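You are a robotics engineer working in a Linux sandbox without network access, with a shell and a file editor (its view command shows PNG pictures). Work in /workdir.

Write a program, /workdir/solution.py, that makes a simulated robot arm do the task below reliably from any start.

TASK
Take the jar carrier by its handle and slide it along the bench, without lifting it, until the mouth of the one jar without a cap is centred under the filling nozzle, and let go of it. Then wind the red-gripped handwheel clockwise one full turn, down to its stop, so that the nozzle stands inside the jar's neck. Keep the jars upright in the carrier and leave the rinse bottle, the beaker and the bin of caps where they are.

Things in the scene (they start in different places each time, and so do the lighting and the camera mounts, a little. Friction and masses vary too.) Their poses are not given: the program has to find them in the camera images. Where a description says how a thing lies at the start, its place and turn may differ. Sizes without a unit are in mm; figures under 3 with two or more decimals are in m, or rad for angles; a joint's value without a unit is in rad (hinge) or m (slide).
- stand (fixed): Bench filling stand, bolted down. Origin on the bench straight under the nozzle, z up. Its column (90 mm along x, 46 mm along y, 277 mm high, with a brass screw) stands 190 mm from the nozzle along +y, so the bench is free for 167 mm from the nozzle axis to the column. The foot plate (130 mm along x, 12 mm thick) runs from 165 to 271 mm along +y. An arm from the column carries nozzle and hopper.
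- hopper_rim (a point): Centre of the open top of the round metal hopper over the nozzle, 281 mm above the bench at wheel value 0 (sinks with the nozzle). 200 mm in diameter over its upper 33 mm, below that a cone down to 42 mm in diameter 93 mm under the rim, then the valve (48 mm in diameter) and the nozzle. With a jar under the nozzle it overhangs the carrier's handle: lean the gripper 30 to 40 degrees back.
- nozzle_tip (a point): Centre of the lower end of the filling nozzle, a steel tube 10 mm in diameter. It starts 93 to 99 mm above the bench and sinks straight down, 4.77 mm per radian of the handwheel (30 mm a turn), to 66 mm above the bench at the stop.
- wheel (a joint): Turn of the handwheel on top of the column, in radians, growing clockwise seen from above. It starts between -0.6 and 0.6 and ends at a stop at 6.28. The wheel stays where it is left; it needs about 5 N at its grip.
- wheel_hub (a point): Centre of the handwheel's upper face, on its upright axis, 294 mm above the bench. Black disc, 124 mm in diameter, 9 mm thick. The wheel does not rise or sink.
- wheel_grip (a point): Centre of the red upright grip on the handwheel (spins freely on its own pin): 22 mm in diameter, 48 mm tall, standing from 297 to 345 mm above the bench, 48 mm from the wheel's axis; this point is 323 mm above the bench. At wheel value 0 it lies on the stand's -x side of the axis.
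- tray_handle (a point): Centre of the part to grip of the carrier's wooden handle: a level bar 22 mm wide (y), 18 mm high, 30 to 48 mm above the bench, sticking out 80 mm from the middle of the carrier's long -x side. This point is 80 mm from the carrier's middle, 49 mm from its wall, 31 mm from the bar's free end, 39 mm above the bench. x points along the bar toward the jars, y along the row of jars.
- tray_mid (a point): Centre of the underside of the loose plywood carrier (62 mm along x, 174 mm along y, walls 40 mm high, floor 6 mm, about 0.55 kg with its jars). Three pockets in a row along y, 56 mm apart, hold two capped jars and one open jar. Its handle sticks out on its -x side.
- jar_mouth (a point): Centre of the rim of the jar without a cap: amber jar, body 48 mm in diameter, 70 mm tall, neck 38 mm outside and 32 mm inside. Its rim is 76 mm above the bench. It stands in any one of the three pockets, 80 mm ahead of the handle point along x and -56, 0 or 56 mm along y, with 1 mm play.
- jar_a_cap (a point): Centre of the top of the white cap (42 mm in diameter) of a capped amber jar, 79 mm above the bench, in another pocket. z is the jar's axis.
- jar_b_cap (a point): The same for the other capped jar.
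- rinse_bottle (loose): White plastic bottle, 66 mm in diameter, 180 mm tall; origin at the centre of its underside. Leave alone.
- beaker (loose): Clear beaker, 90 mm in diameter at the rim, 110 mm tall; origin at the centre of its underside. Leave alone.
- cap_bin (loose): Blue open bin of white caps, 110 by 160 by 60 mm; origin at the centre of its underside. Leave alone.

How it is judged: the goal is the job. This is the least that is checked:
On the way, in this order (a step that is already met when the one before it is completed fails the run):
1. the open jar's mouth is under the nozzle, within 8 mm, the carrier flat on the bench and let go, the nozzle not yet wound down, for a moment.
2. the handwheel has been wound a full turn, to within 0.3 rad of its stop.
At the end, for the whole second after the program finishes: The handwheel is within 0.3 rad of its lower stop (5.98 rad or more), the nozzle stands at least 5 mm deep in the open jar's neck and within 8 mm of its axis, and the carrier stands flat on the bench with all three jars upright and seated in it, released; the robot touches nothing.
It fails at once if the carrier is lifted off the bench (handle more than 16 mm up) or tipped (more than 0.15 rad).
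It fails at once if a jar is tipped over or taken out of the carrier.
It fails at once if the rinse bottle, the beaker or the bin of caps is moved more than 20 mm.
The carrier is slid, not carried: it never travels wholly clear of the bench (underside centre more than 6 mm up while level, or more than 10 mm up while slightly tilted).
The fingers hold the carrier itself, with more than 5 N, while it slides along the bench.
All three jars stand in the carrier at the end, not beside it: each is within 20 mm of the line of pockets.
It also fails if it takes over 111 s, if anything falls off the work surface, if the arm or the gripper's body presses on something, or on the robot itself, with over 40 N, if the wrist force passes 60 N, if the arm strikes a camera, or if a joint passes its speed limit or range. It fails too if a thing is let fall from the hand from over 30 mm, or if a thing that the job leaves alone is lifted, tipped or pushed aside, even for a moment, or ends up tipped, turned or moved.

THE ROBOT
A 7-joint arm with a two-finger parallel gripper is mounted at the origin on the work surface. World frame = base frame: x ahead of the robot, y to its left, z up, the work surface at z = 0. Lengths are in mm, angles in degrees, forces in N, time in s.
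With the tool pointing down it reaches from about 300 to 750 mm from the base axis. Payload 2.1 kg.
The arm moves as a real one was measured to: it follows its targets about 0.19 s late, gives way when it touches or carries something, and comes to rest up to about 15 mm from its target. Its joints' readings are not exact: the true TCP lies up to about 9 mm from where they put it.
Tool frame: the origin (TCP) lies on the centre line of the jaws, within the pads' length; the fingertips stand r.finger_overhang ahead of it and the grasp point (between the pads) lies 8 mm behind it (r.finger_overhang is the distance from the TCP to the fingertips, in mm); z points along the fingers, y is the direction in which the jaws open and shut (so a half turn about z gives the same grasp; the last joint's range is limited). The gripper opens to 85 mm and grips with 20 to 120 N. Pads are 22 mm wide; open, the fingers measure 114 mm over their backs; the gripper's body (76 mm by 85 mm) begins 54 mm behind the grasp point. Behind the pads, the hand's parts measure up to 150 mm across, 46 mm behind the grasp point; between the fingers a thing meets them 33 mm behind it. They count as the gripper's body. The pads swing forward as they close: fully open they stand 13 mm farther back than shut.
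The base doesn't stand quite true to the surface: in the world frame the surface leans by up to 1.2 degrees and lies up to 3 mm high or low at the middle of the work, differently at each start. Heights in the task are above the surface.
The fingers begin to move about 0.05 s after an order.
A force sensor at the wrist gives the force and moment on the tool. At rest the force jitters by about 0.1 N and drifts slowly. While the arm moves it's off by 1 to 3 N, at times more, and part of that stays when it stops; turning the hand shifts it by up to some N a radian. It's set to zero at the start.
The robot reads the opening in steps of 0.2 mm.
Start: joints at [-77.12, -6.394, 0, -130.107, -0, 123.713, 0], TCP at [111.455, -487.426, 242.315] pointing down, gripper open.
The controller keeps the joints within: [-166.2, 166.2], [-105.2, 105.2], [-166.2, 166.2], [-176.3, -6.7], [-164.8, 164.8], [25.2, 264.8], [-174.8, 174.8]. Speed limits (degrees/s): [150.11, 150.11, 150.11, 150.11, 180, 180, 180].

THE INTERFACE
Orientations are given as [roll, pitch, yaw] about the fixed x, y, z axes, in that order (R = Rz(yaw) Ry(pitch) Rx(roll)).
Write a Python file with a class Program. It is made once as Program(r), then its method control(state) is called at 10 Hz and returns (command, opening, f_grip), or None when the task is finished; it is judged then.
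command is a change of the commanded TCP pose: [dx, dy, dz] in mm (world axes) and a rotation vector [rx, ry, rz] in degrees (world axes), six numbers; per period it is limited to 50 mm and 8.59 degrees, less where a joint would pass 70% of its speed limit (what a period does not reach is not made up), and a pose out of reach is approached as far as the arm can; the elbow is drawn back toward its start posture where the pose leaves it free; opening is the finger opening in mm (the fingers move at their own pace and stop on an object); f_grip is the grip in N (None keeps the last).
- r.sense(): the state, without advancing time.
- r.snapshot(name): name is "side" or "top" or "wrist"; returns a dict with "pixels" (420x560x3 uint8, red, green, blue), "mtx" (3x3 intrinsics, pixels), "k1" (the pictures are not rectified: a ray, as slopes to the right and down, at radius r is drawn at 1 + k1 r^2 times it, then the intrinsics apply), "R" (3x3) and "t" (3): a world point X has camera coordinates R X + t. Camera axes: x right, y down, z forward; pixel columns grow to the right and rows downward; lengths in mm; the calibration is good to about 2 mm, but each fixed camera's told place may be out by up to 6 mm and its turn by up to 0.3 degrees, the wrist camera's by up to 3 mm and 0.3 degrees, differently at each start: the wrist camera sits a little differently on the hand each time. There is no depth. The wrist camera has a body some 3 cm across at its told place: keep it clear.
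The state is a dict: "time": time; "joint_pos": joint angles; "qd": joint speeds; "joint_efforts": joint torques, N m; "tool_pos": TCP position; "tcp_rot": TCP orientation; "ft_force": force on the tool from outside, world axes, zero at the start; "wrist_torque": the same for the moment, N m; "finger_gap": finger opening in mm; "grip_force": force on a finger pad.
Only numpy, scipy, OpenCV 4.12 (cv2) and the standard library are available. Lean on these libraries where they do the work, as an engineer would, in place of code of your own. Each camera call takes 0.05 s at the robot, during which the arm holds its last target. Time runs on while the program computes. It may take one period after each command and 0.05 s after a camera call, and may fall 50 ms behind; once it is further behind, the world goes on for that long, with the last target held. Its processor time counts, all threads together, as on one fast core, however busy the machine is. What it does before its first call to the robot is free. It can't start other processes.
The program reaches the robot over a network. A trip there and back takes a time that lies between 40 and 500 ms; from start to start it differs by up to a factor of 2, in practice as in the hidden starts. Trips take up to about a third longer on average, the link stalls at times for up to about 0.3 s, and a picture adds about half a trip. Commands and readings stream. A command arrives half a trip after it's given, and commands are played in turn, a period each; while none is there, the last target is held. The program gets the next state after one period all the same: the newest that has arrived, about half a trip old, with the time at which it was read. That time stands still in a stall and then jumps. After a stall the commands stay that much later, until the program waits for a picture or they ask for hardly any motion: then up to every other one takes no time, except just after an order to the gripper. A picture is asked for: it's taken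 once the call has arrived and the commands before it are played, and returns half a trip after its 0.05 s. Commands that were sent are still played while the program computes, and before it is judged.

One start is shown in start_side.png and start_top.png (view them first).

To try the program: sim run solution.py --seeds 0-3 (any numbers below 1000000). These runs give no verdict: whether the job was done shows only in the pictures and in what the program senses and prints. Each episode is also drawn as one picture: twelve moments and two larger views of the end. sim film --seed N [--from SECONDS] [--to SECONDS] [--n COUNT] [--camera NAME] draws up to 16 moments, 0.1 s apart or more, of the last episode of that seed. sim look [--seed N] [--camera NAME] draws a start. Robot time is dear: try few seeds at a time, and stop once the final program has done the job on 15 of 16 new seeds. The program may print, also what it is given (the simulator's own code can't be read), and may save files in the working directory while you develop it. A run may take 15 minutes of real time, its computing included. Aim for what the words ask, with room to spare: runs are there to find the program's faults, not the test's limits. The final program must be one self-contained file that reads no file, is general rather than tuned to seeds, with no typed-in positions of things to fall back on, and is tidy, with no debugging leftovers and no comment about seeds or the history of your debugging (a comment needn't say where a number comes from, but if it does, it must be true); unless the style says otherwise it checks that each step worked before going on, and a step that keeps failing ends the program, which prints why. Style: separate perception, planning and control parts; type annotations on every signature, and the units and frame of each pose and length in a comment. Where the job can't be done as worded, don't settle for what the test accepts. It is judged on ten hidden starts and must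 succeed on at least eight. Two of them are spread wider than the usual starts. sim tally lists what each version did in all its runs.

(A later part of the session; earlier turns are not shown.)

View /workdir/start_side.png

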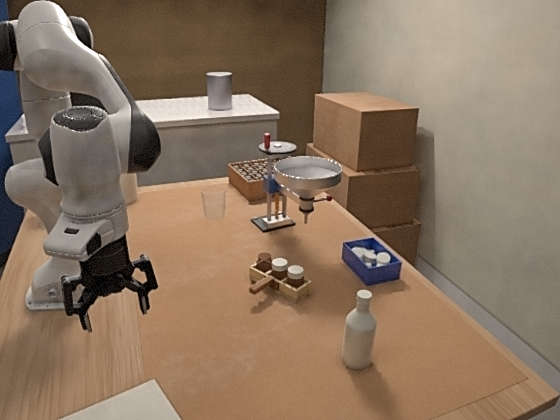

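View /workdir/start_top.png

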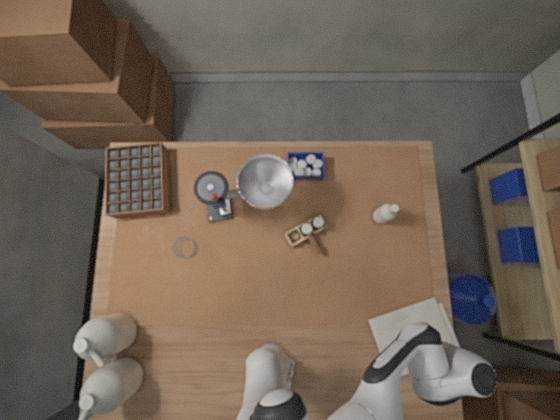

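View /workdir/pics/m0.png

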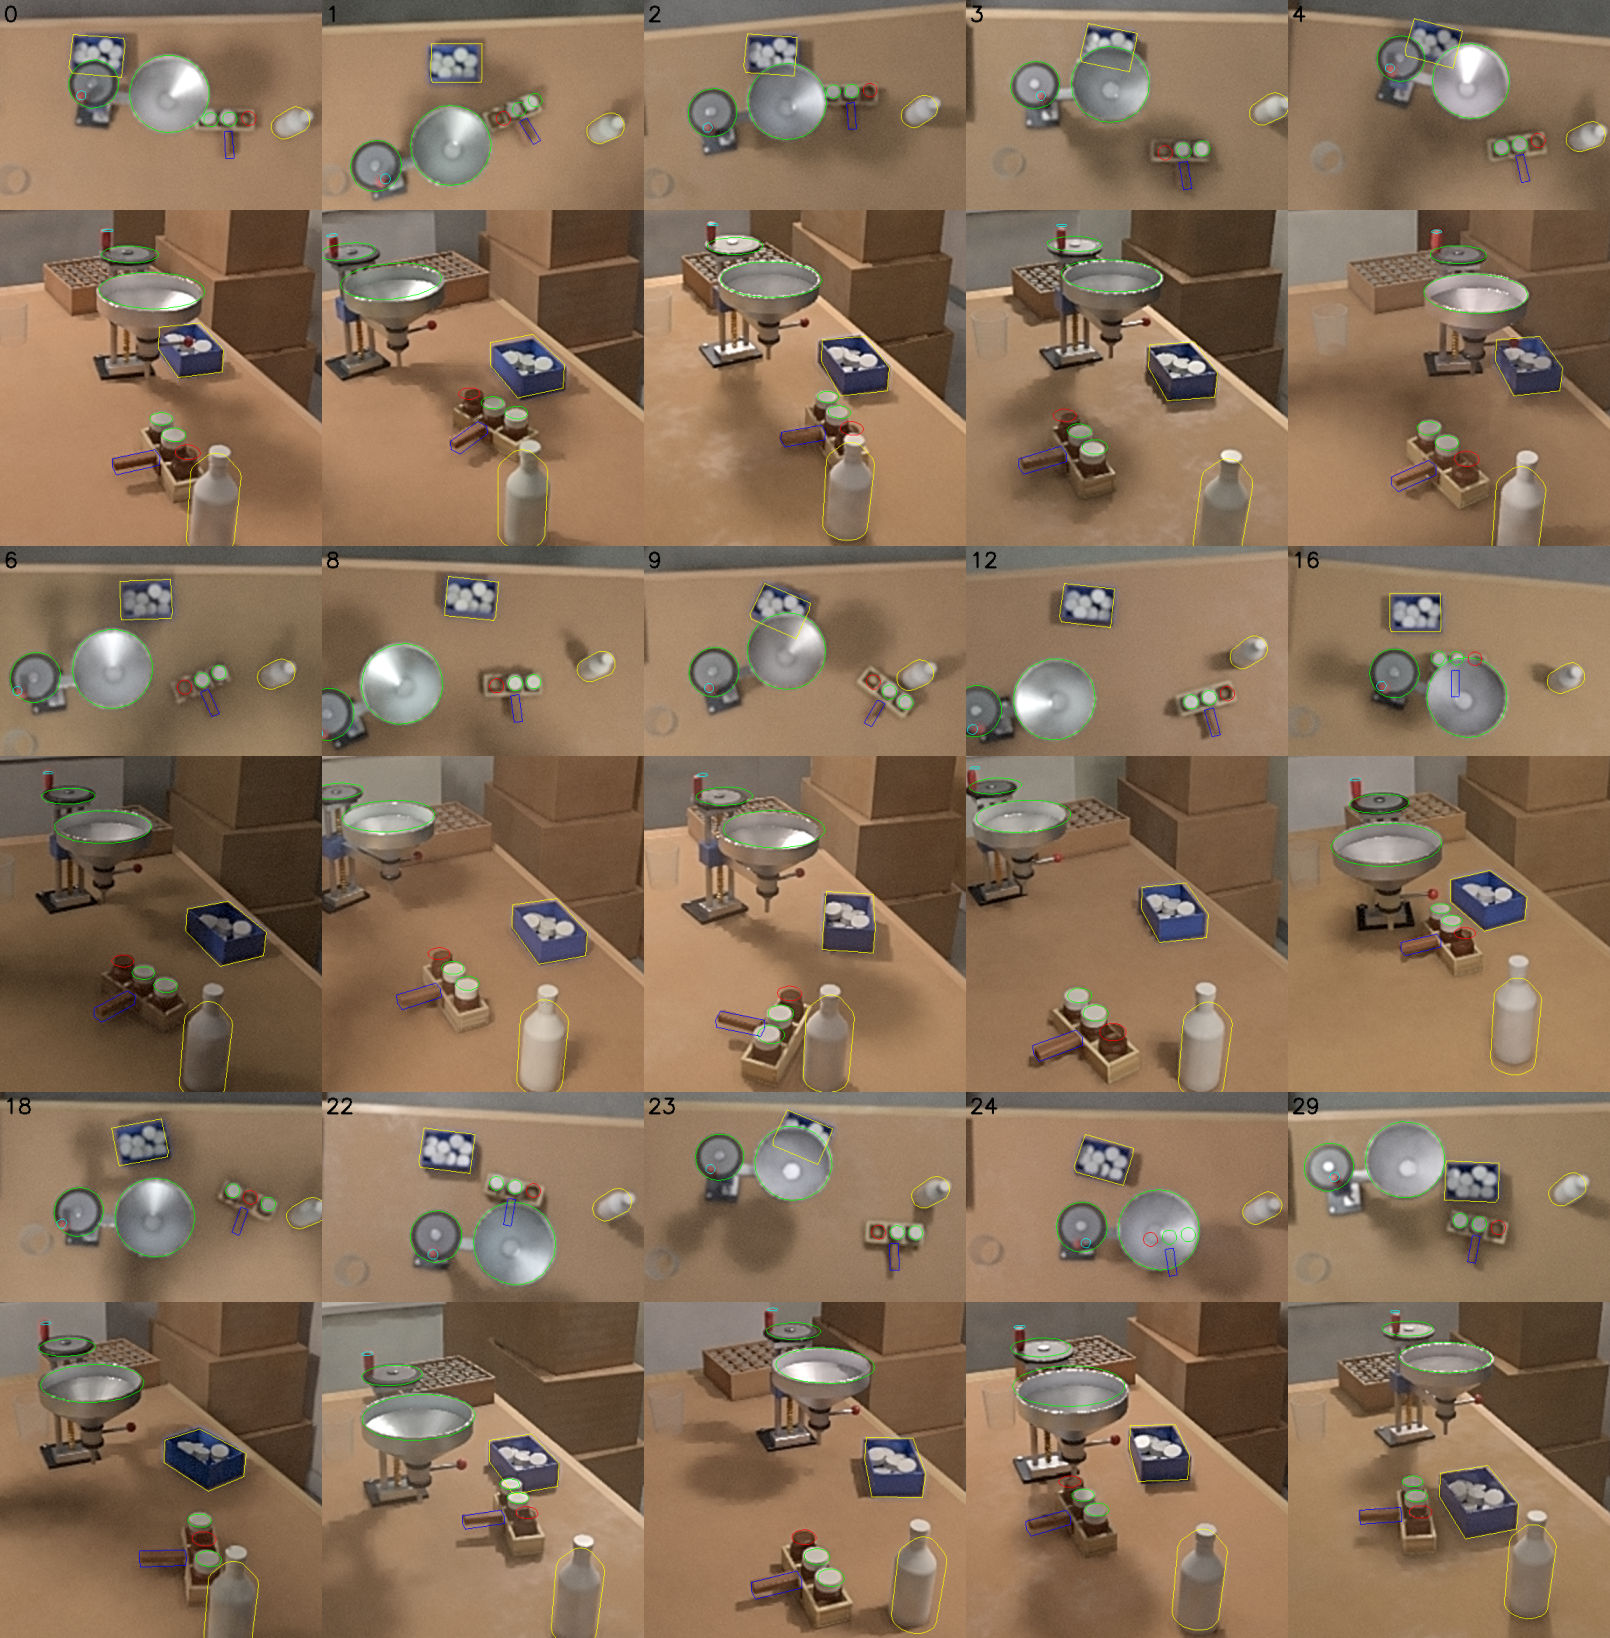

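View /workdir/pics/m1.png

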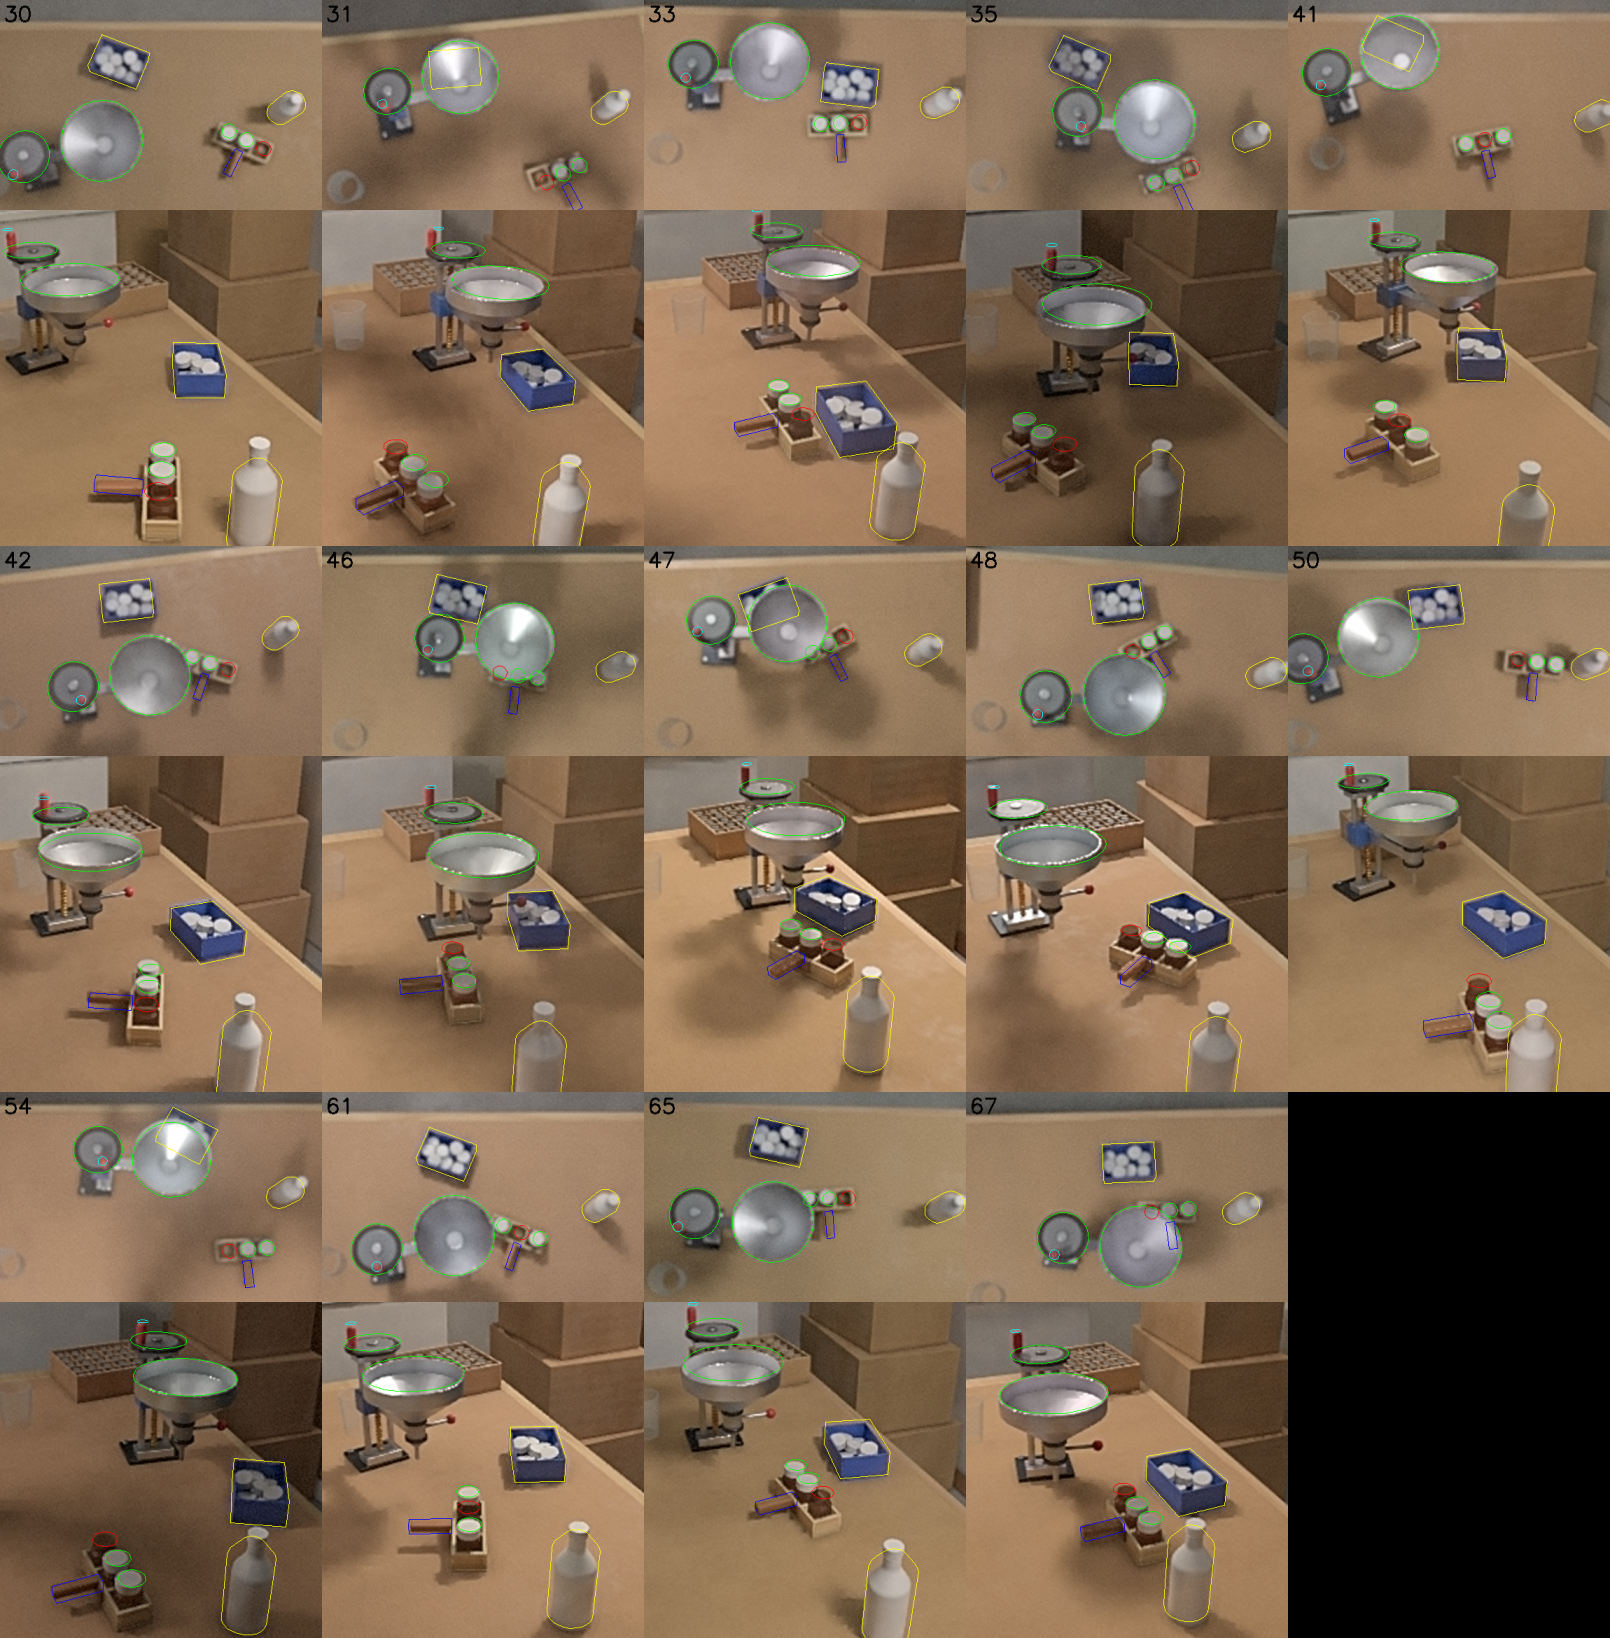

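```bash
cd /workdir; cat > dev/k.py <<'E'
import numpy as np
from scipy.spatial.transform import Rotation as Ro
DH=[(0,333,0),(0,0,-90),(0,316,90),(82.5,0,90),(-82.5,384,-90),(0,0,90),(88,0,90)]
def fk(q,L=0):
    T=np.eye(4);F=[]
    for (a,d,al),t in zip(DH,q):
        ca,sa=np.cos(np.radians(al)),np.sin(np.radians(al));c,s=np.cos(t),np.sin(t)
        T=T@np.array([[c,-s,0,a],[s*ca,c*ca,-sa,-sa*d],[s*sa,c*sa,ca,ca*d],[0,0,0,1]]);F.append(T)
    T=T.copy();T[:3,3]+=T[:3,2]*L
    return T,F
q0=np.radians([-77.12,-6.394,0,-130.107,0,123.713,0])
if __name__=='__main__':
    np.set_printoptions(precision=1,suppress=True,linewidth=150)
    T,F=fk(q0);print(T,T[2,3]-242.315); L=T[2,3]-242.315
    def ik(p,R,q):
        for i in range(200):
            T,F=fk(q,L);J=np.array([np.r_[np.cross(f[:3,2],T[:3,3]-f[:3,3])/500,f[:3,2]] for f in F]).T
            e=np.r_[(p-T[:3,3])/500,Ro.from_matrix(R@T[:3,:3].T).as_rotvec()];Ji=np.linalg.pinv(J)
            q=q+.3*Ji@e+.2*(np.eye(7)-Ji@J)@(q0-q)
        return q
    for x,z,lean in [(400,39,35),(350,39,35),(320,39,35),(400,39,50),(450,39,55),(640,39,35),(300,130,35),(300,100,45),(250,150,20),(330,200,10),(780,325,0),(780,325,-25)]:
        R=Ro.from_euler('y',-lean,degrees=True).as_matrix()@np.diag([1,-1,-1])
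        q=ik(np.array([x,0,z]),R,np.radians([0,0,0,-130,0,130,0]));T,F=fk(q,L);print(x,z,lean,np.degrees(q),F[3][:3,3],F[5][:3,3],T[:3,3])
E
python3 dev/k.py
```

```text
[[   0.2   -1.    -0.   111.5]
 [  -1.    -0.2    0.  -487.4]
 [   0.     0.    -1.   511.7]
 [   0.     0.     0.     1. ]] 269.40003790005187
400 39 35 [ -25.6   22.4   26.8 -173.6   10.2  229.6  -12.8] [185.9 -47.9 597.2] [175.2  19.5 210.5] [400.   0.  39.]
350 39 35 [ -26.6   24.6   26.8 -180.4    9.1  238.3  -12.6] [194.  -55.6 589.8] [125.1  19.2 210.4] [350.  -0.  39.]
320 39 35 [ -26.5   27.8   25.8 -183.9    8.5  244.8  -13.1] [206.7 -62.9 577.9] [ 95.3  19.9 210.5] [320.  -0.  39.]
400 39 50 [ -25.4   45.3   21.8 -170.3    2.6  262.6  -18.2] [264.6 -91.8 500.9] [139.9  27.5 148.1] [400.  -0.  39.]
450 39 55 [ -24.8   47.9   21.7 -162.6    1.2  262.2  -18.8] [272.3 -92.5 487.8] [181.5  28.4 125.3] [450.   0.  39.]
640 39 35 [  -4.8   31.7    7.2 -133.4   11.1  200.3  -11.6] [235.8  -9.5 558.8] [414.9  17.6 210.2] [640.   0.  39.]
300 130 35 [ -10.9  -40.7   -4.6 -198.7  -25.6  193.3   11.4] [-142.5   20.6  626.1] [ 74.8 -17.4 301.2] [300.  -0. 130.]
300 100 45 [ -29.2   27.1   27.7 -191.5    5.9  261.1  -12.5] [201.2 -68.3 581. ] [ 48.7  19.  229.7] [300.  -0. 100.]
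250 150 20 [  -0.   -89.2    1.1 -198.2    1.4  129.    -0.5] [-314.8    1.8  420.1] [ 75.2   0.8 373.1] [250.   0. 150.]
330 200 10 [ -15.9  -45.3   19.4 -170.6   19.8  135.5  -14. ] [-155.7   72.9  610.6] [199.1  21.4 450.5] [330.  -0. 200.]
780 325 0 [  317.2   402.3    58.1 -1510.   -395.    465.9  -703.2] [ 227.3 -115.1  537.3] [617.7 -91.9 573.7] [754.5 -67.  326.7]
780 325 -25 [ -889.3   248.5  -453.4  -784.5 -1064.3   284.4  1321.9] [271.9 135.3 212.9] [426.8 480.7 108.1] [583.4 266.3   8.9]
```

```bash
cd /workdir; cat > dev/e1.py <<'E'
import numpy as np, pickle
from scipy.spatial.transform import Rotation as Ro
def Rt(yaw,lean): return Ro.from_euler('z',yaw,degrees=True)*Ro.from_euler('y',-lean,degrees=True)*Ro.from_euler('x',180,degrees=True)
class Program:
    def __init__(s,r):
        s.r=r;s.p=np.array([111.455,-487.426,242.315]);s.R=Rt(-77.12,0);s.op=85;s.log=[];s.pics=[];s.g=s.main()
    def move(s,p,R,T):
        p0=s.p.copy();R0=s.R;rv=(R*R0.inv()).as_rotvec();n=int(T*10)
        for i in range(1,n+1):
            u=i/n;u=u*u*(3-2*u);pn=p0+u*(np.array(p)-p0);Rn=Ro.from_rotvec(u*rv)*R0
            c=np.r_[pn-s.p,(Rn*s.R.inv()).as_rotvec(degrees=True)];s.p=pn;s.R=Rn;yield c
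    def wait(s,T):
        for i in range(int(T*10)): yield np.zeros(6)
    def pic(s,*ns):
        for n in ns: s.pics.append((n,s.r.snapshot(n),s.r.sense()))
    def main(s):
        yield from s.move([330,-260,190],Rt(0,15),2.5); yield from s.wait(1); s.pic('wrist')
        s.op=50
        yield from s.move([380,-254,90],Rt(6,25),1.5); yield from s.wait(1); s.pic('wrist','side')
        yield from s.move([380,-254,170],Rt(6,25),1)
        yield from s.move([450,-20,140],Rt(0,35),2); yield from s.wait(1); s.pic('wrist')
        yield from s.move([490,-20,70],Rt(0,48),1.5); yield from s.wait(1); s.pic('wrist','side','top')
        for d in ([0,30,0],[0,-30,0],[-30,0,0],[30,0,0],[0,0,20],[0,0,-20]):
            yield from s.move(s.p+d,s.R,1.5); yield from s.wait(.5)
        yield from s.move([420,-20,250],Rt(0,20),1.5)
        yield from s.move([430,100,400],Rt(10,10),1.5)
        yield from s.move([560,160,400],Rt(10,10),1.5); yield from s.wait(1); s.pic('wrist','side')
    def control(s,st):
        c=next(s.g,None);s.log.append((st,s.p.copy(),s.R.as_matrix()))
        if c is None:
            pickle.dump((s.log,s.pics),open('/workdir/data/e1.pkl','wb'));return None
        return c,s.op,40
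E
sim run dev/e1.py --seeds 3
python3 - <<'E'
import pickle,numpy as np,cv2
from scipy.spatial.transform import Rotation as Ro
np.set_printoptions(precision=1,suppress=True,linewidth=200)
log,pics=pickle.load(open('data/e1.pkl','rb'))
for st,p,R in log[::3]:
    print(f"{st['time']:.2f}",p,st['tool_pos']-p,(Ro.from_euler('xyz',st['tcp_rot'],degrees=True)*Ro.from_matrix(R).inv()).as_rotvec(degrees=True),st['joint_pos'],st['ft_force'],round(st['finger_gap'],1))
ims=[c['pixels'][...,::-1] for n,c,_ in pics]
cv2.imwrite('pics/m0.png',np.vstack([np.hstack(ims[3*i:3*i+3]) for i in range(3)]))
E
```

View /workdir/pics/m0.png

```text
seed 3: ran (35.8 s)
  peaks (forces smoothed over 0.04 s; joint_speed as a share of its limit): {'wrist_N': 1.39, 'joint_speed': 0.7}
seed 3 drawn, picture: /workdir/pics/film_30_3.png
1 run
0.00 [ 112.5 -486.4  242.1] [-1.1 -0.7 -0.9] [ 0.2  0.1 -0.4] [ -77.1   -6.3    0.  -130.1    0.   123.7    0. ] [0. 0. 0.] 85.5
0.16 [ 126.4 -471.8  238.7] [-15.  -15.3   2.5] [ 0.8  0.9 -5.3] [ -77.1   -6.3    0.  -130.1    0.   123.7    0. ] [-0.1  0.1  0. ] 85.5
0.47 [ 153.3 -443.9  232.3] [-41.2 -42.    7.8] [  2.2   2.5 -14.3] [ -77.1   -6.3    0.  -130.3   -0.   123.7   -0.2] [-0.4 -0.8  0.2] 85.1
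0.76 [ 188.4 -407.4  223.9] [-64.5 -69.    9.6] [  3.8   4.7 -22.2] [ -76.    -6.8    0.6 -131.8    0.2  124.6   -3.2] [-0.4 -0.3 -0.3] 85.1
1.06 [ 227.3 -366.9  214.6] [-77.3 -85.8  12.8] [  4.6   5.8 -27.5] [ -73.6   -9.6    1.4 -136.2    1.8  127.2   -9.3] [-0.   0.5 -1.3] 85.1
1.37 [ 265.4 -327.2  205.5] [-78.5 -87.9  14.1] [  4.7   6.1 -28.5] [ -69.3  -13.9    2.3 -142.4    4.8  130.9  -18.5] [-0.8 -0.8  1.9] 85.1
1.65 [ 298.3 -293.   197.6] [-74.6 -82.8  13.3] [  4.5   5.9 -27.3] [ -63.9  -17.5    2.7 -147.9    8.   134.5  -27.9] [-1.3  0.   0.7] 85.1
1.98 [ 321.3 -269.   192.1] [-56.8 -62.3   9. ] [  3.6   4.9 -20.8] [ -56.8  -20.2    2.7 -152.8   11.7  138.4  -38.3] [ 0.2 -0.8  0.4] 85.1
2.27 [ 330. -260.  190.] [-32.8 -35.7   3.2] [  2.3   3.5 -12.3] [ -50.5  -21.1    2.7 -155.5   14.7  141.7  -46.3] [ 1.2  0.8 -0.5] 85.1
2.57 [ 330. -260.  190.] [-10.1 -10.6  -2. ] [ 1.1  2.2 -4.2] [ -45.8  -21.1    2.7 -156.8   16.7  143.9  -51.8] [-0.8  0.  -0.4] 85.1
2.87 [ 330. -260.  190.] [-1.3 -0.3 -3.6] [ 0.6  1.6 -0.7] [ -43.3  -21.1    2.  -157.3   17.3  144.9  -54.1] [ 0.1  0.  -0.3] 85.1
3.17 [ 330. -260.  190.] [-1.2 -0.5 -3.5] [ 0.6  1.4 -0.4] [ -42.7  -21.1    1.2 -157.4   17.3  145.   -54.5] [-0.2 -0.1 -0.2] 85.1
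3.96 [ 332.4 -259.7  185.1] [-2.7 -0.   1.5] [ 0.9  1.5 -0.7] [ -41.4  -21.1   -0.1 -157.4   17.3  145.1  -54.5] [-0.3 -0.  -0.2] 85.1
4.27 [ 343.  -258.4  164.1] [-13.1  -1.3  22.6] [ 0.8  3.6 -1.9] [ -41.4  -21.1   -0.2 -157.4   17.3  145.2  -54.5] [-0.1  0.  -0.3] 73.9
4.58 [ 357.5 -256.7  135. ] [-26.3  -2.6  48.7] [ 0.1  5.8 -3.3] [ -40.3  -20.9   -1.1 -158.1   17.6  146.8  -55.2] [-0.5  0.3  0.5] 50.1
4.86 [ 371.2 -255.1  107.5] [-30.8  -1.   59.4] [ 0.1  6.2 -3.6] [ -36.7  -18.2   -3.4 -159.2   22.6  151.8  -60.2] [-0.2  0.8 -0.8] 50.1
5.16 [ 379.4 -254.1   91.3] [-25.8   2.8  45.6] [ 0.6  4.7 -2.9] [ -29.9  -12.3   -7.7 -159.3   35.   158.5  -72. ] [ 0.4 -0.7 -0.1] 50.1
5.41 [ 380. -254.   90.] [-17.5   7.4  22.4] [ 1.1  2.5 -1.5] [ -24.5   -7.1  -10.6 -158.    50.1  161.8  -85.9] [-0.3  0.1  0.2] 50.1
5.78 [ 380. -254.   90.] [-6.9  5.9 -0.1] [ 1.2  0.7 -0.1] [ -22.5   -1.1  -11.  -154.7   64.7  162.3 -100.1] [-0.  -0.5 -0.4] 50.1
6.02 [ 380. -254.   90.] [-4.9  4.1 -2.6] [1.  0.6 0. ] [ -22.5   -0.2  -11.  -154.    65.8  162.3 -101.4] [-0.4 -0.1 -0.5] 50.1
6.36 [ 380.  -254.    92.2] [-2.8  6.1 -4.5] [1.  0.5 0.3] [ -22.7   -0.2  -10.3 -154.    66.   162.4 -101.4] [-0.2  0.1 -0.3] 50.1
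7.62 [ 380.  -254.   118.2] [ -3.    5.8 -30.4] [1.  0.5 0.2] [ -24.4   -0.2   -8.7 -154.    66.   162.4 -101.4] [-0.3 -0.  -0.1] 50.1
7.92 [ 380.  -254.   152.7] [ -2.4   5.  -64.2] [0.9 0.5 0.3] [ -24.7   -0.3   -8.4 -153.9   65.8  162.4 -101.3] [-0.6  0.1 -0.2] 50.1
8.22 [ 380. -254.  170.] [  3.2  -4.7 -61.9] [-0.3  0.9  0.2] [ -26.1   -2.8   -7.9 -153.9   57.   162.3  -93.6] [-0.6 -0.1 -0.3] 50.1
8.54 [ 384.3 -239.8  168.2] [  3.2 -20.8 -21.3] [-0.6  0.8  0.5] [ -28.8   -9.    -6.9 -154.9   45.8  159.2  -83.3] [ 0.3 -0.2 -0.2] 50.1
8.84 [ 395.1 -203.5  163.5] [ -9.9 -55.2   2.3] [-0.7  1.8  1.2] [ -30.   -12.7   -6.5 -155.8   41.9  157.2  -79.6] [-0.6 -0.  -0. ] 50.1
9.13 [ 409.8 -154.5  157.2] [-25.6 -91.2   4.1] [-0.1  4.4  2.8] [ -29.6  -13.2   -5.5 -156.8   42.   157.2  -78.6] [-0.3 -0.5 -1.1] 50.1
9.41 [ 425.4 -102.4  150.6] [ -30.4 -111.5    6.9] [0.4 5.6 3.7] [ -25.7  -14.1   -4.  -159.1   46.8  160.3  -77.8] [-1.2 -0.7  0.5] 50.1
9.72 [439.1 -56.6 144.7] [ -27.3 -103.9    7.1] [0.5 5.3 3.2] [ -16.6  -14.7   -1.9 -162.    58.2  167.5  -77.6] [-0.4 -0.6 -0.4] 50.1
10.03 [448.  -26.6 140.8] [-24.3 -76.7   9.4] [1.  3.4 2.2] [  -4.2  -14.4   -1.2 -162.5   78.5  175.3  -84.6] [-0.8  1.1 -0.8] 50.1
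10.31 [450. -20. 140.] [-20.5 -39.1   6. ] [1.  1.5 1.4] [   1.   -11.6    2.6 -158.1  107.1  179.8 -104.5] [-1.6 -1.1  0.2] 50.1
10.63 [450. -20. 140.] [-9.1 -1.8 -0.2] [0.9 0.1 0.9] [ -10.2   -7.6   17.3 -151.6  134.4  181.2 -127.7] [-0.6  0.2 -0.9] 50.1
10.88 [450. -20. 140.] [-3.7  1.4 -2.7] [ 0.6 -0.1  0.4] [ -18.7   -6.3   25.4 -149.8  139.9  181.2 -132.9] [-0.1 -0.2 -0.3] 50.1
11.24 [450. -20. 140.] [-3.5  1.9 -4. ] [0.3 0.1 0.5] [ -24.    -6.3   31.1 -149.7  139.7  181.2 -132.4] [-0.5  0.1 -0.2] 50.1
12.03 [454.2 -20.  132.7] [-4.5  1.8  3.3] [0.3 1.8 0.2] [ -31.    -6.3   39.  -149.7  135.6  181.2 -127. ] [-0.3 -0.1 -0.4] 50.1
12.37 [464.1 -20.  115.4] [-14.7   1.7  20. ] [0.1 5.1 0.2] [ -32.4   -6.3   40.5 -149.7  135.6  181.2 -127. ] [-0.3 -0.  -0.2] 50.1
12.62 [475.9 -20.   94.6] [-29.1   5.7  33. ] [0.3 8.5 0.2] [ -43.4   -6.3   50.7 -149.5  142.6  179.7 -133.9] [-0.3 -0.1 -0.1] 50.1
12.95 [485.8 -20.   77.3] [-31.4   2.6  34. ] [-0.3  8.2  0. ] [ -70.5   -5.6   73.5 -149.1  159.8  173.7 -154.5] [ 0.4  0.7 -0.2] 50.1
13.24 [490. -20.  70.] [-16.6   0.4  34.1] [0.9 5.4 0.1] [ -94.5   -6.2   96.  -149.2  161.5  166.7 -156. ] [-0.8 -0.5 -0.1] 50.1
13.57 [490. -20.  70.] [-5.7  5.1 19.7] [ 1.6  1.7 -0. ] [ -99.1  -16.3  103.7 -151.2  158.9  156.6 -144.2] [-1.1  0.  -1.5] 50.1
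13.84 [490. -20.  70.] [-3.5  0.5  6.9] [ 0.6  0.9 -0.5] [ -97.8  -26.8  105.6 -152.2  157.5  150.8 -134. ] [-0.3 -0.5 -0.6] 50.1
14.15 [490. -20.  70.] [-2.4  0.8  2.9] [ 0.1  1.  -0.5] [ -95.2  -33.4  105.6 -152.5  155.8  148.5 -126.5] [-0.6 -0.  -0.1] 50.1
16.00 [490.  -18.5  70. ] [-1.6 -2.   1.3] [-0.3  1.  -0.6] [ -92.4  -40.2  105.2 -153.1  154.1  145.7 -118.6] [-0.2 -0.  -0.2] 50.1
16.26 [490.  -12.2  70. ] [-1.6 -8.3  1.3] [-0.3  1.  -0.6] [ -92.4  -40.2  105.2 -153.1  154.1  145.7 -118.6] [-0.2 -0.  -0.2] 50.1
16.60 [490.   -3.5  70. ] [ -1.6 -15.9   1.2] [-0.1  1.  -0.6] [ -92.1  -40.5  105.2 -153.2  154.   145.5 -118.1] [-0.4  0.1 -0.3] 50.1
16.93 [490.    4.7  70. ] [ -1.5 -17.    1.2] [ 0.   1.  -0.4] [ -90.7  -41.6  105.2 -153.2  154.   145.5 -116.3] [-0.4  0.7 -0. ] 50.1
17.23 [490.    9.6  70. ] [ -1.2 -12.4   1.4] [0.2 1.  0.1] [ -89.   -42.8  105.2 -153.2  154.   145.5 -114.4] [ 0.2 -0.2 -0.5] 50.1
17.52 [490.  10.  70.] [-1.1 -4.1  1.7] [0.5 1.  0.4] [ -87.3  -44.   105.2 -153.2  154.   145.5 -112.5] [-0.4 -0.1 -0.6] 50.1
17.82 [490.  10.  70.] [-1.   0.9  2.1] [0.5 0.9 0.5] [ -86.1  -45.1  105.2 -153.2  154.   145.5 -110.8] [-0.2  0.2 -0.2] 50.1
18.12 [490.    6.9  70. ] [-0.7  3.8  2.6] [0.3 0.8 0.2] [ -85.5  -46.2  105.2 -153.2  154.   145.5 -109.6] [-0.3 -0.2 -0.2] 50.1
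18.42 [490.   -0.6  70. ] [-0.6 10.4  2.9] [ 0.2  0.8 -0. ] [ -85.2  -47.   105.2 -153.2  154.   145.5 -108.8] [-0.2  0.  -0.1] 50.1
18.70 [490.   -9.4  70. ] [-1.2 16.7  2.9] [-0.1  0.8 -0.3] [ -85.2  -47.5  105.2 -153.3  154.   145.5 -108.4] [-0.4  0.6 -0.6] 50.1
19.02 [490.  -16.9  70. ] [-3.5 20.1  1.8] [-0.3  0.9 -0.3] [ -85.2  -48.1  105.1 -153.8  153.9  144.8 -108.2] [-0.1  0.1 -0.2] 50.1
19.29 [490. -20.  70.] [-3.9 15.9  1.8] [-0.3  0.9 -0.4] [ -85.9  -48.4  104.9 -154.2  153.3  143.8 -108.2] [ 0.1 -0.1 -0.3] 50.1
19.62 [490. -20.  70.] [-3.4  6.5  1.8] [-0.   0.9 -0.8] [ -87.3  -48.5  104.7 -154.4  152.6  142.7 -108.2] [-0.1  0.1 -0.2] 50.1
19.93 [489.6 -20.   70. ] [-2.9  2.7  1.6] [ 0.   0.9 -1.1] [ -87.9  -48.5  104.7 -154.4  152.4  142.4 -108.2] [-0.2 -0.  -0.1] 50.1
20.23 [484.7 -20.   70. ] [2.  2.4 1.6] [-0.1  0.9 -1. ] [ -87.9  -48.5  104.7 -154.4  152.4  142.4 -108.4] [-0.1  0.3 -0.2] 50.1
20.52 [476.5 -20.   70. ] [10.2  2.   1.6] [-0.2  1.  -0.9] [ -88.   -48.5  104.7 -154.4  152.4  142.4 -108.6] [-0.2  0.1 -0.1] 50.1
20.82 [467.8 -20.   70. ] [16.1 -0.8  0.8] [-0.5  1.1 -1. ] [ -88.   -48.4  104.6 -154.8  152.4  142.4 -108.9] [-0.2 -0.  -0.3] 50.1
21.11 [461.5 -20.   70. ] [16.2 -4.1 -0. ] [-0.7  1.4 -1.1] [ -87.7  -47.8  104.2 -155.7  152.4  142.4 -109.6] [-0.3  0.1 -0.2] 50.1
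21.42 [460. -20.  70.] [ 8.1 -3.4 -0.3] [-0.7  1.8 -0.8] [ -86.2  -46.9  103.3 -157.1  152.4  142.4 -110.3] [-0.1  0.3  0. ] 50.1
21.72 [460. -20.  70.] [ 1.1 -2.9 -0.4] [-0.6  1.9 -0.7] [ -85.1  -46.3  102.7 -158.2  152.7  142.4 -111. ] [-0.  -0.   0.4] 50.1
22.01 [461.5 -20.   70. ] [-2.6 -2.6 -0.3] [-0.5  1.9 -0.6] [ -84.8  -45.8  102.4 -158.6  152.9  142.4 -111.5] [ 0.   0.1 -0.3] 50.1
22.32 [467.8 -20.   70. ] [-9.  -1.9 -0.1] [-0.5  1.8 -0.5] [ -84.8  -45.5  102.3 -158.6  153.   142.4 -111.9] [-0.1  0.1 -0.2] 50.1
22.62 [476.5 -20.   70. ] [-17.7  -1.1  -0.1] [-0.4  1.8 -0.3] [ -84.8  -45.3  102.3 -158.6  153.   142.4 -112.1] [-0.   0.1 -0.3] 50.1
22.93 [484.7 -20.   70. ] [-24.6   0.    0.3] [-0.3  1.7 -0.2] [ -84.8  -45.2  102.3 -158.5  153.   142.4 -112.1] [-0.2  0.   0.3] 50.1
23.18 [489.6 -20.   70. ] [-21.7   0.1   3.5] [-0.1  1.1 -0.3] [ -85.6  -45.2  102.3 -157.6  153.   142.4 -112.3] [0.  0.1 0.5] 50.1
23.52 [490. -20.  70.] [-11.6  -0.5   5.1] [ 0.1  0.6 -0.5] [ -87.4  -45.2  102.9 -156.   153.   142.4 -112.4] [-0.   0.2 -0.3] 50.1
23.82 [490. -20.  70.] [-6.3  0.   5.2] [ 0.3  0.4 -0.6] [ -88.4  -45.2  103.4 -155.2  153.   142.4 -112.4] [ 0.1  0.3 -0.1] 50.1
24.12 [490.  -20.   72.1] [-5.6  0.2  3.1] [ 0.3  0.3 -0.6] [ -88.5  -45.2  103.5 -155.1  153.   142.4 -112.4] [-0.2  0.1 -0.3] 50.1
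24.37 [490. -20.  77.] [-5.6  0.2 -1.9] [ 0.3  0.4 -0.5] [ -88.5  -45.2  103.5 -155.1  152.9  142.4 -112.4] [-0.2  0.1 -0.2] 50.1
24.73 [490. -20.  83.] [-5.8  0.5 -8.1] [ 0.2  0.5 -0.3] [ -88.5  -45.2  103.5 -155.1  152.7  142.4 -112.4] [-0.3  0.  -0.1] 50.1
25.00 [490.  -20.   87.9] [ -5.2  -0.  -12.1] [-0.   0.6 -0. ] [ -88.5  -45.2  103.3 -155.   152.   142.4 -112.4] [-0.2  0.6 -0.1] 50.1
25.30 [490. -20.  90.] [-2.5 -2.9 -8.4] [-0.3  0.4  0.2] [ -88.2  -45.1  102.1 -155.   151.   142.4 -112.4] [ 0.1 -0.1 -0. ] 50.1
25.57 [490. -20.  90.] [-0.6 -1.6 -3. ] [-0.3  0.2  0.5] [ -87.4  -44.8  101.  -155.   150.2  142.6 -112. ] [-0.2  0.1 -0.1] 50.1
25.92 [490.  -20.   89.7] [ 0.1 -0.8  0.5] [-0.2  0.1  0.5] [ -86.8  -44.6  100.3 -155.   149.6  143.  -111.8] [-0.1  0.1 -0.1] 50.1
26.20 [490.  -20.   86.5] [ 0.2 -0.8  3.8] [-0.2  0.2  0.5] [ -86.8  -44.5  100.3 -155.   149.6  143.  -111.7] [-0.2  0.1 -0.2] 50.1
26.52 [490. -20.  81.] [ 0.1 -0.8  9.3] [-0.2  0.2  0.5] [ -86.8  -44.5  100.3 -155.   149.6  143.  -111.7] [-0.2  0.1 -0.3] 50.1
26.81 [490.  -20.   75.2] [ 0.1 -0.8 15.1] [-0.2  0.2  0.5] [ -86.8  -44.5  100.3 -155.   149.6  143.  -111.7] [-0.   0.1 -0.3] 50.1
27.12 [490. -20.  71.] [-1.2  1.9 16.3] [-0.2  0.5  0.8] [ -86.8  -44.5  100.8 -155.   149.6  143.  -111.7] [ 0.1 -0.1 -0.2] 50.1
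27.42 [490. -20.  70.] [-4.4  2.7 10.6] [-0.1  1.1  0.7] [ -87.6  -44.5  102.  -155.   150.   143.  -111.7] [ 0.2  0.3 -0.3] 50.1
27.71 [490. -20.  70.] [-6.7  2.   5.8] [0.2 1.5 0.2] [ -88.2  -44.5  102.9 -155.   150.5  143.  -111.7] [-0.  -0.3 -0. ] 50.1
28.02 [486.6 -20.   78.7] [-4.   1.9 -4.4] [0.2 0.2 0.1] [ -88.4  -44.5  103.2 -155.   150.7  143.  -111.7] [-0.2 -0.1 -0.2] 50.1
28.32 [471.9 -20.  116.7] [ 10.7   1.8 -42.4] [ 0.3 -5.7  0.1] [ -88.5  -44.5  103.2 -155.   150.8  143.  -111.7] [-0.1 -0.1 -0.1] 50.1
28.62 [451.5 -20.  169. ] [ 30.8  -1.  -91.6] [ -0.2 -13.2   0.4] [ -88.1  -44.5  102.3 -155.   148.7  143.4 -110.9] [-0.1  0.1 -2. ] 50.1
28.93 [432.3 -20.  218.4] [ 45.3  -6.6 -96.3] [ -1.9 -16.    0.5] [ -78.8  -38.9   90.7 -155.   130.   152.8 -100. ] [-0.8 -0.2 -1.7] 50.1
29.21 [420.9 -20.  247.7] [ 45.7  -0.9 -73.9] [ -0.4 -14.5   0.9] [ -58.6  -30.5   68.9 -157.6   97.4  160.9  -76.3] [-0.7 -0.1 -0. ] 50.1
29.48 [420.5 -14.2 257.3] [ 30.2  -3.7 -60.1] [ 1.5 -7.8  1. ] [ -50.2  -34.5   55.6 -159.7   69.3  151.7  -53.5] [ 0.4  0.8 -0.4] 50.1
29.79 [422.6  11.1 288.9] [  6.8 -34.2 -54.1] [ 0.2 -4.8 -2. ] [ -47.9  -43.4   48.  -159.2   53.6  139.2  -41.7] [-0.2  0.6 -0.1] 50.1
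30.12 [425.5  46.  332.5] [ -2.5 -64.9 -83.9] [-0.3 -6.4 -4.7] [ -43.7  -44.    43.4 -158.9   46.4  137.5  -36.4] [ 0.4 -0.5 -0.3] 50.1
30.43 [428.2  79.  373.7] [ -2.9 -71.7 -97.1] [ 0.2 -7.1 -5.3] [ -39.2  -44.    39.5 -155.    38.9  132.1  -30.4] [ 0.5 -1.7 -0.8] 50.1
30.73 [429.9  98.5 398.1] [ -2.1 -54.8 -76.8] [ 0.  -6.3 -4. ] [ -34.8  -43.6   36.2 -147.9   31.6  124.   -24.2] [ 0.3 -0.6  1.2] 50.1
30.96 [436.3 102.9 400. ] [ -7.4 -32.  -44.8] [-0.2 -4.6 -2. ] [ -31.3  -41.8   34.1 -141.7   26.8  118.1  -19.9] [-0.3  0.8  0.5] 50.1
31.27 [463.7 115.6 400. ] [-31.9 -20.7 -14.3] [-0.1 -2.7 -0.1] [ -26.5  -38.    31.3 -135.2   21.9  113.3  -15.4] [-0.3  0.9  0.2] 50.1
31.62 [501.5 133.  400. ] [-64.5 -31.7  -8.8] [ 0.2 -1.6  0.4] [ -21.6  -34.2   28.  -132.7   18.   112.7  -12. ] [-0.4  0.1 -0.2] 50.1
31.93 [537.2 149.5 400. ] [-81.4 -36.9  -8.1] [-0.  -0.8  0.4] [ -18.6  -28.8   27.2 -128.9   14.4  113.3   -8.1] [-0.5 -0.1 -1. ] 50.1
32.22 [558.3 159.2 400. ] [-67.9 -30.5  -8.3] [-0.  -0.7  0.4] [ -16.2  -21.    27.1 -123.    10.2  114.7   -3.6] [-0.7 -0.1  0.1] 50.1
32.49 [560. 160. 400.] [-36. -16.  -9.] [ 0.1 -0.4  0.5] [ -13.8  -13.4   26.8 -116.7    6.2  115.     0.3] [ 0.3 -1.2 -0.5] 50.1
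32.82 [560. 160. 400.] [ -7.7  -3.6 -10.3] [ 0.5 -0.3  0.6] [ -10.6   -7.2   25.1 -111.1    3.1  115.     3.1] [0.  0.4 0.6] 50.1
33.12 [560. 160. 400.] [ -1.4  -1.1 -10.4] [ 0.7 -0.4  0.6] [  -7.8   -5.8   22.8 -109.9    2.3  115.     3.7] [-0.3  0.2  0.1] 50.1
33.41 [560. 160. 400.] [-1.5 -0.7 -9.2] [ 0.7 -0.5  0.6] [  -5.5   -5.8   20.6 -109.9    2.   115.     3.9] [-0.1 -0.  -0.3] 50.1
```

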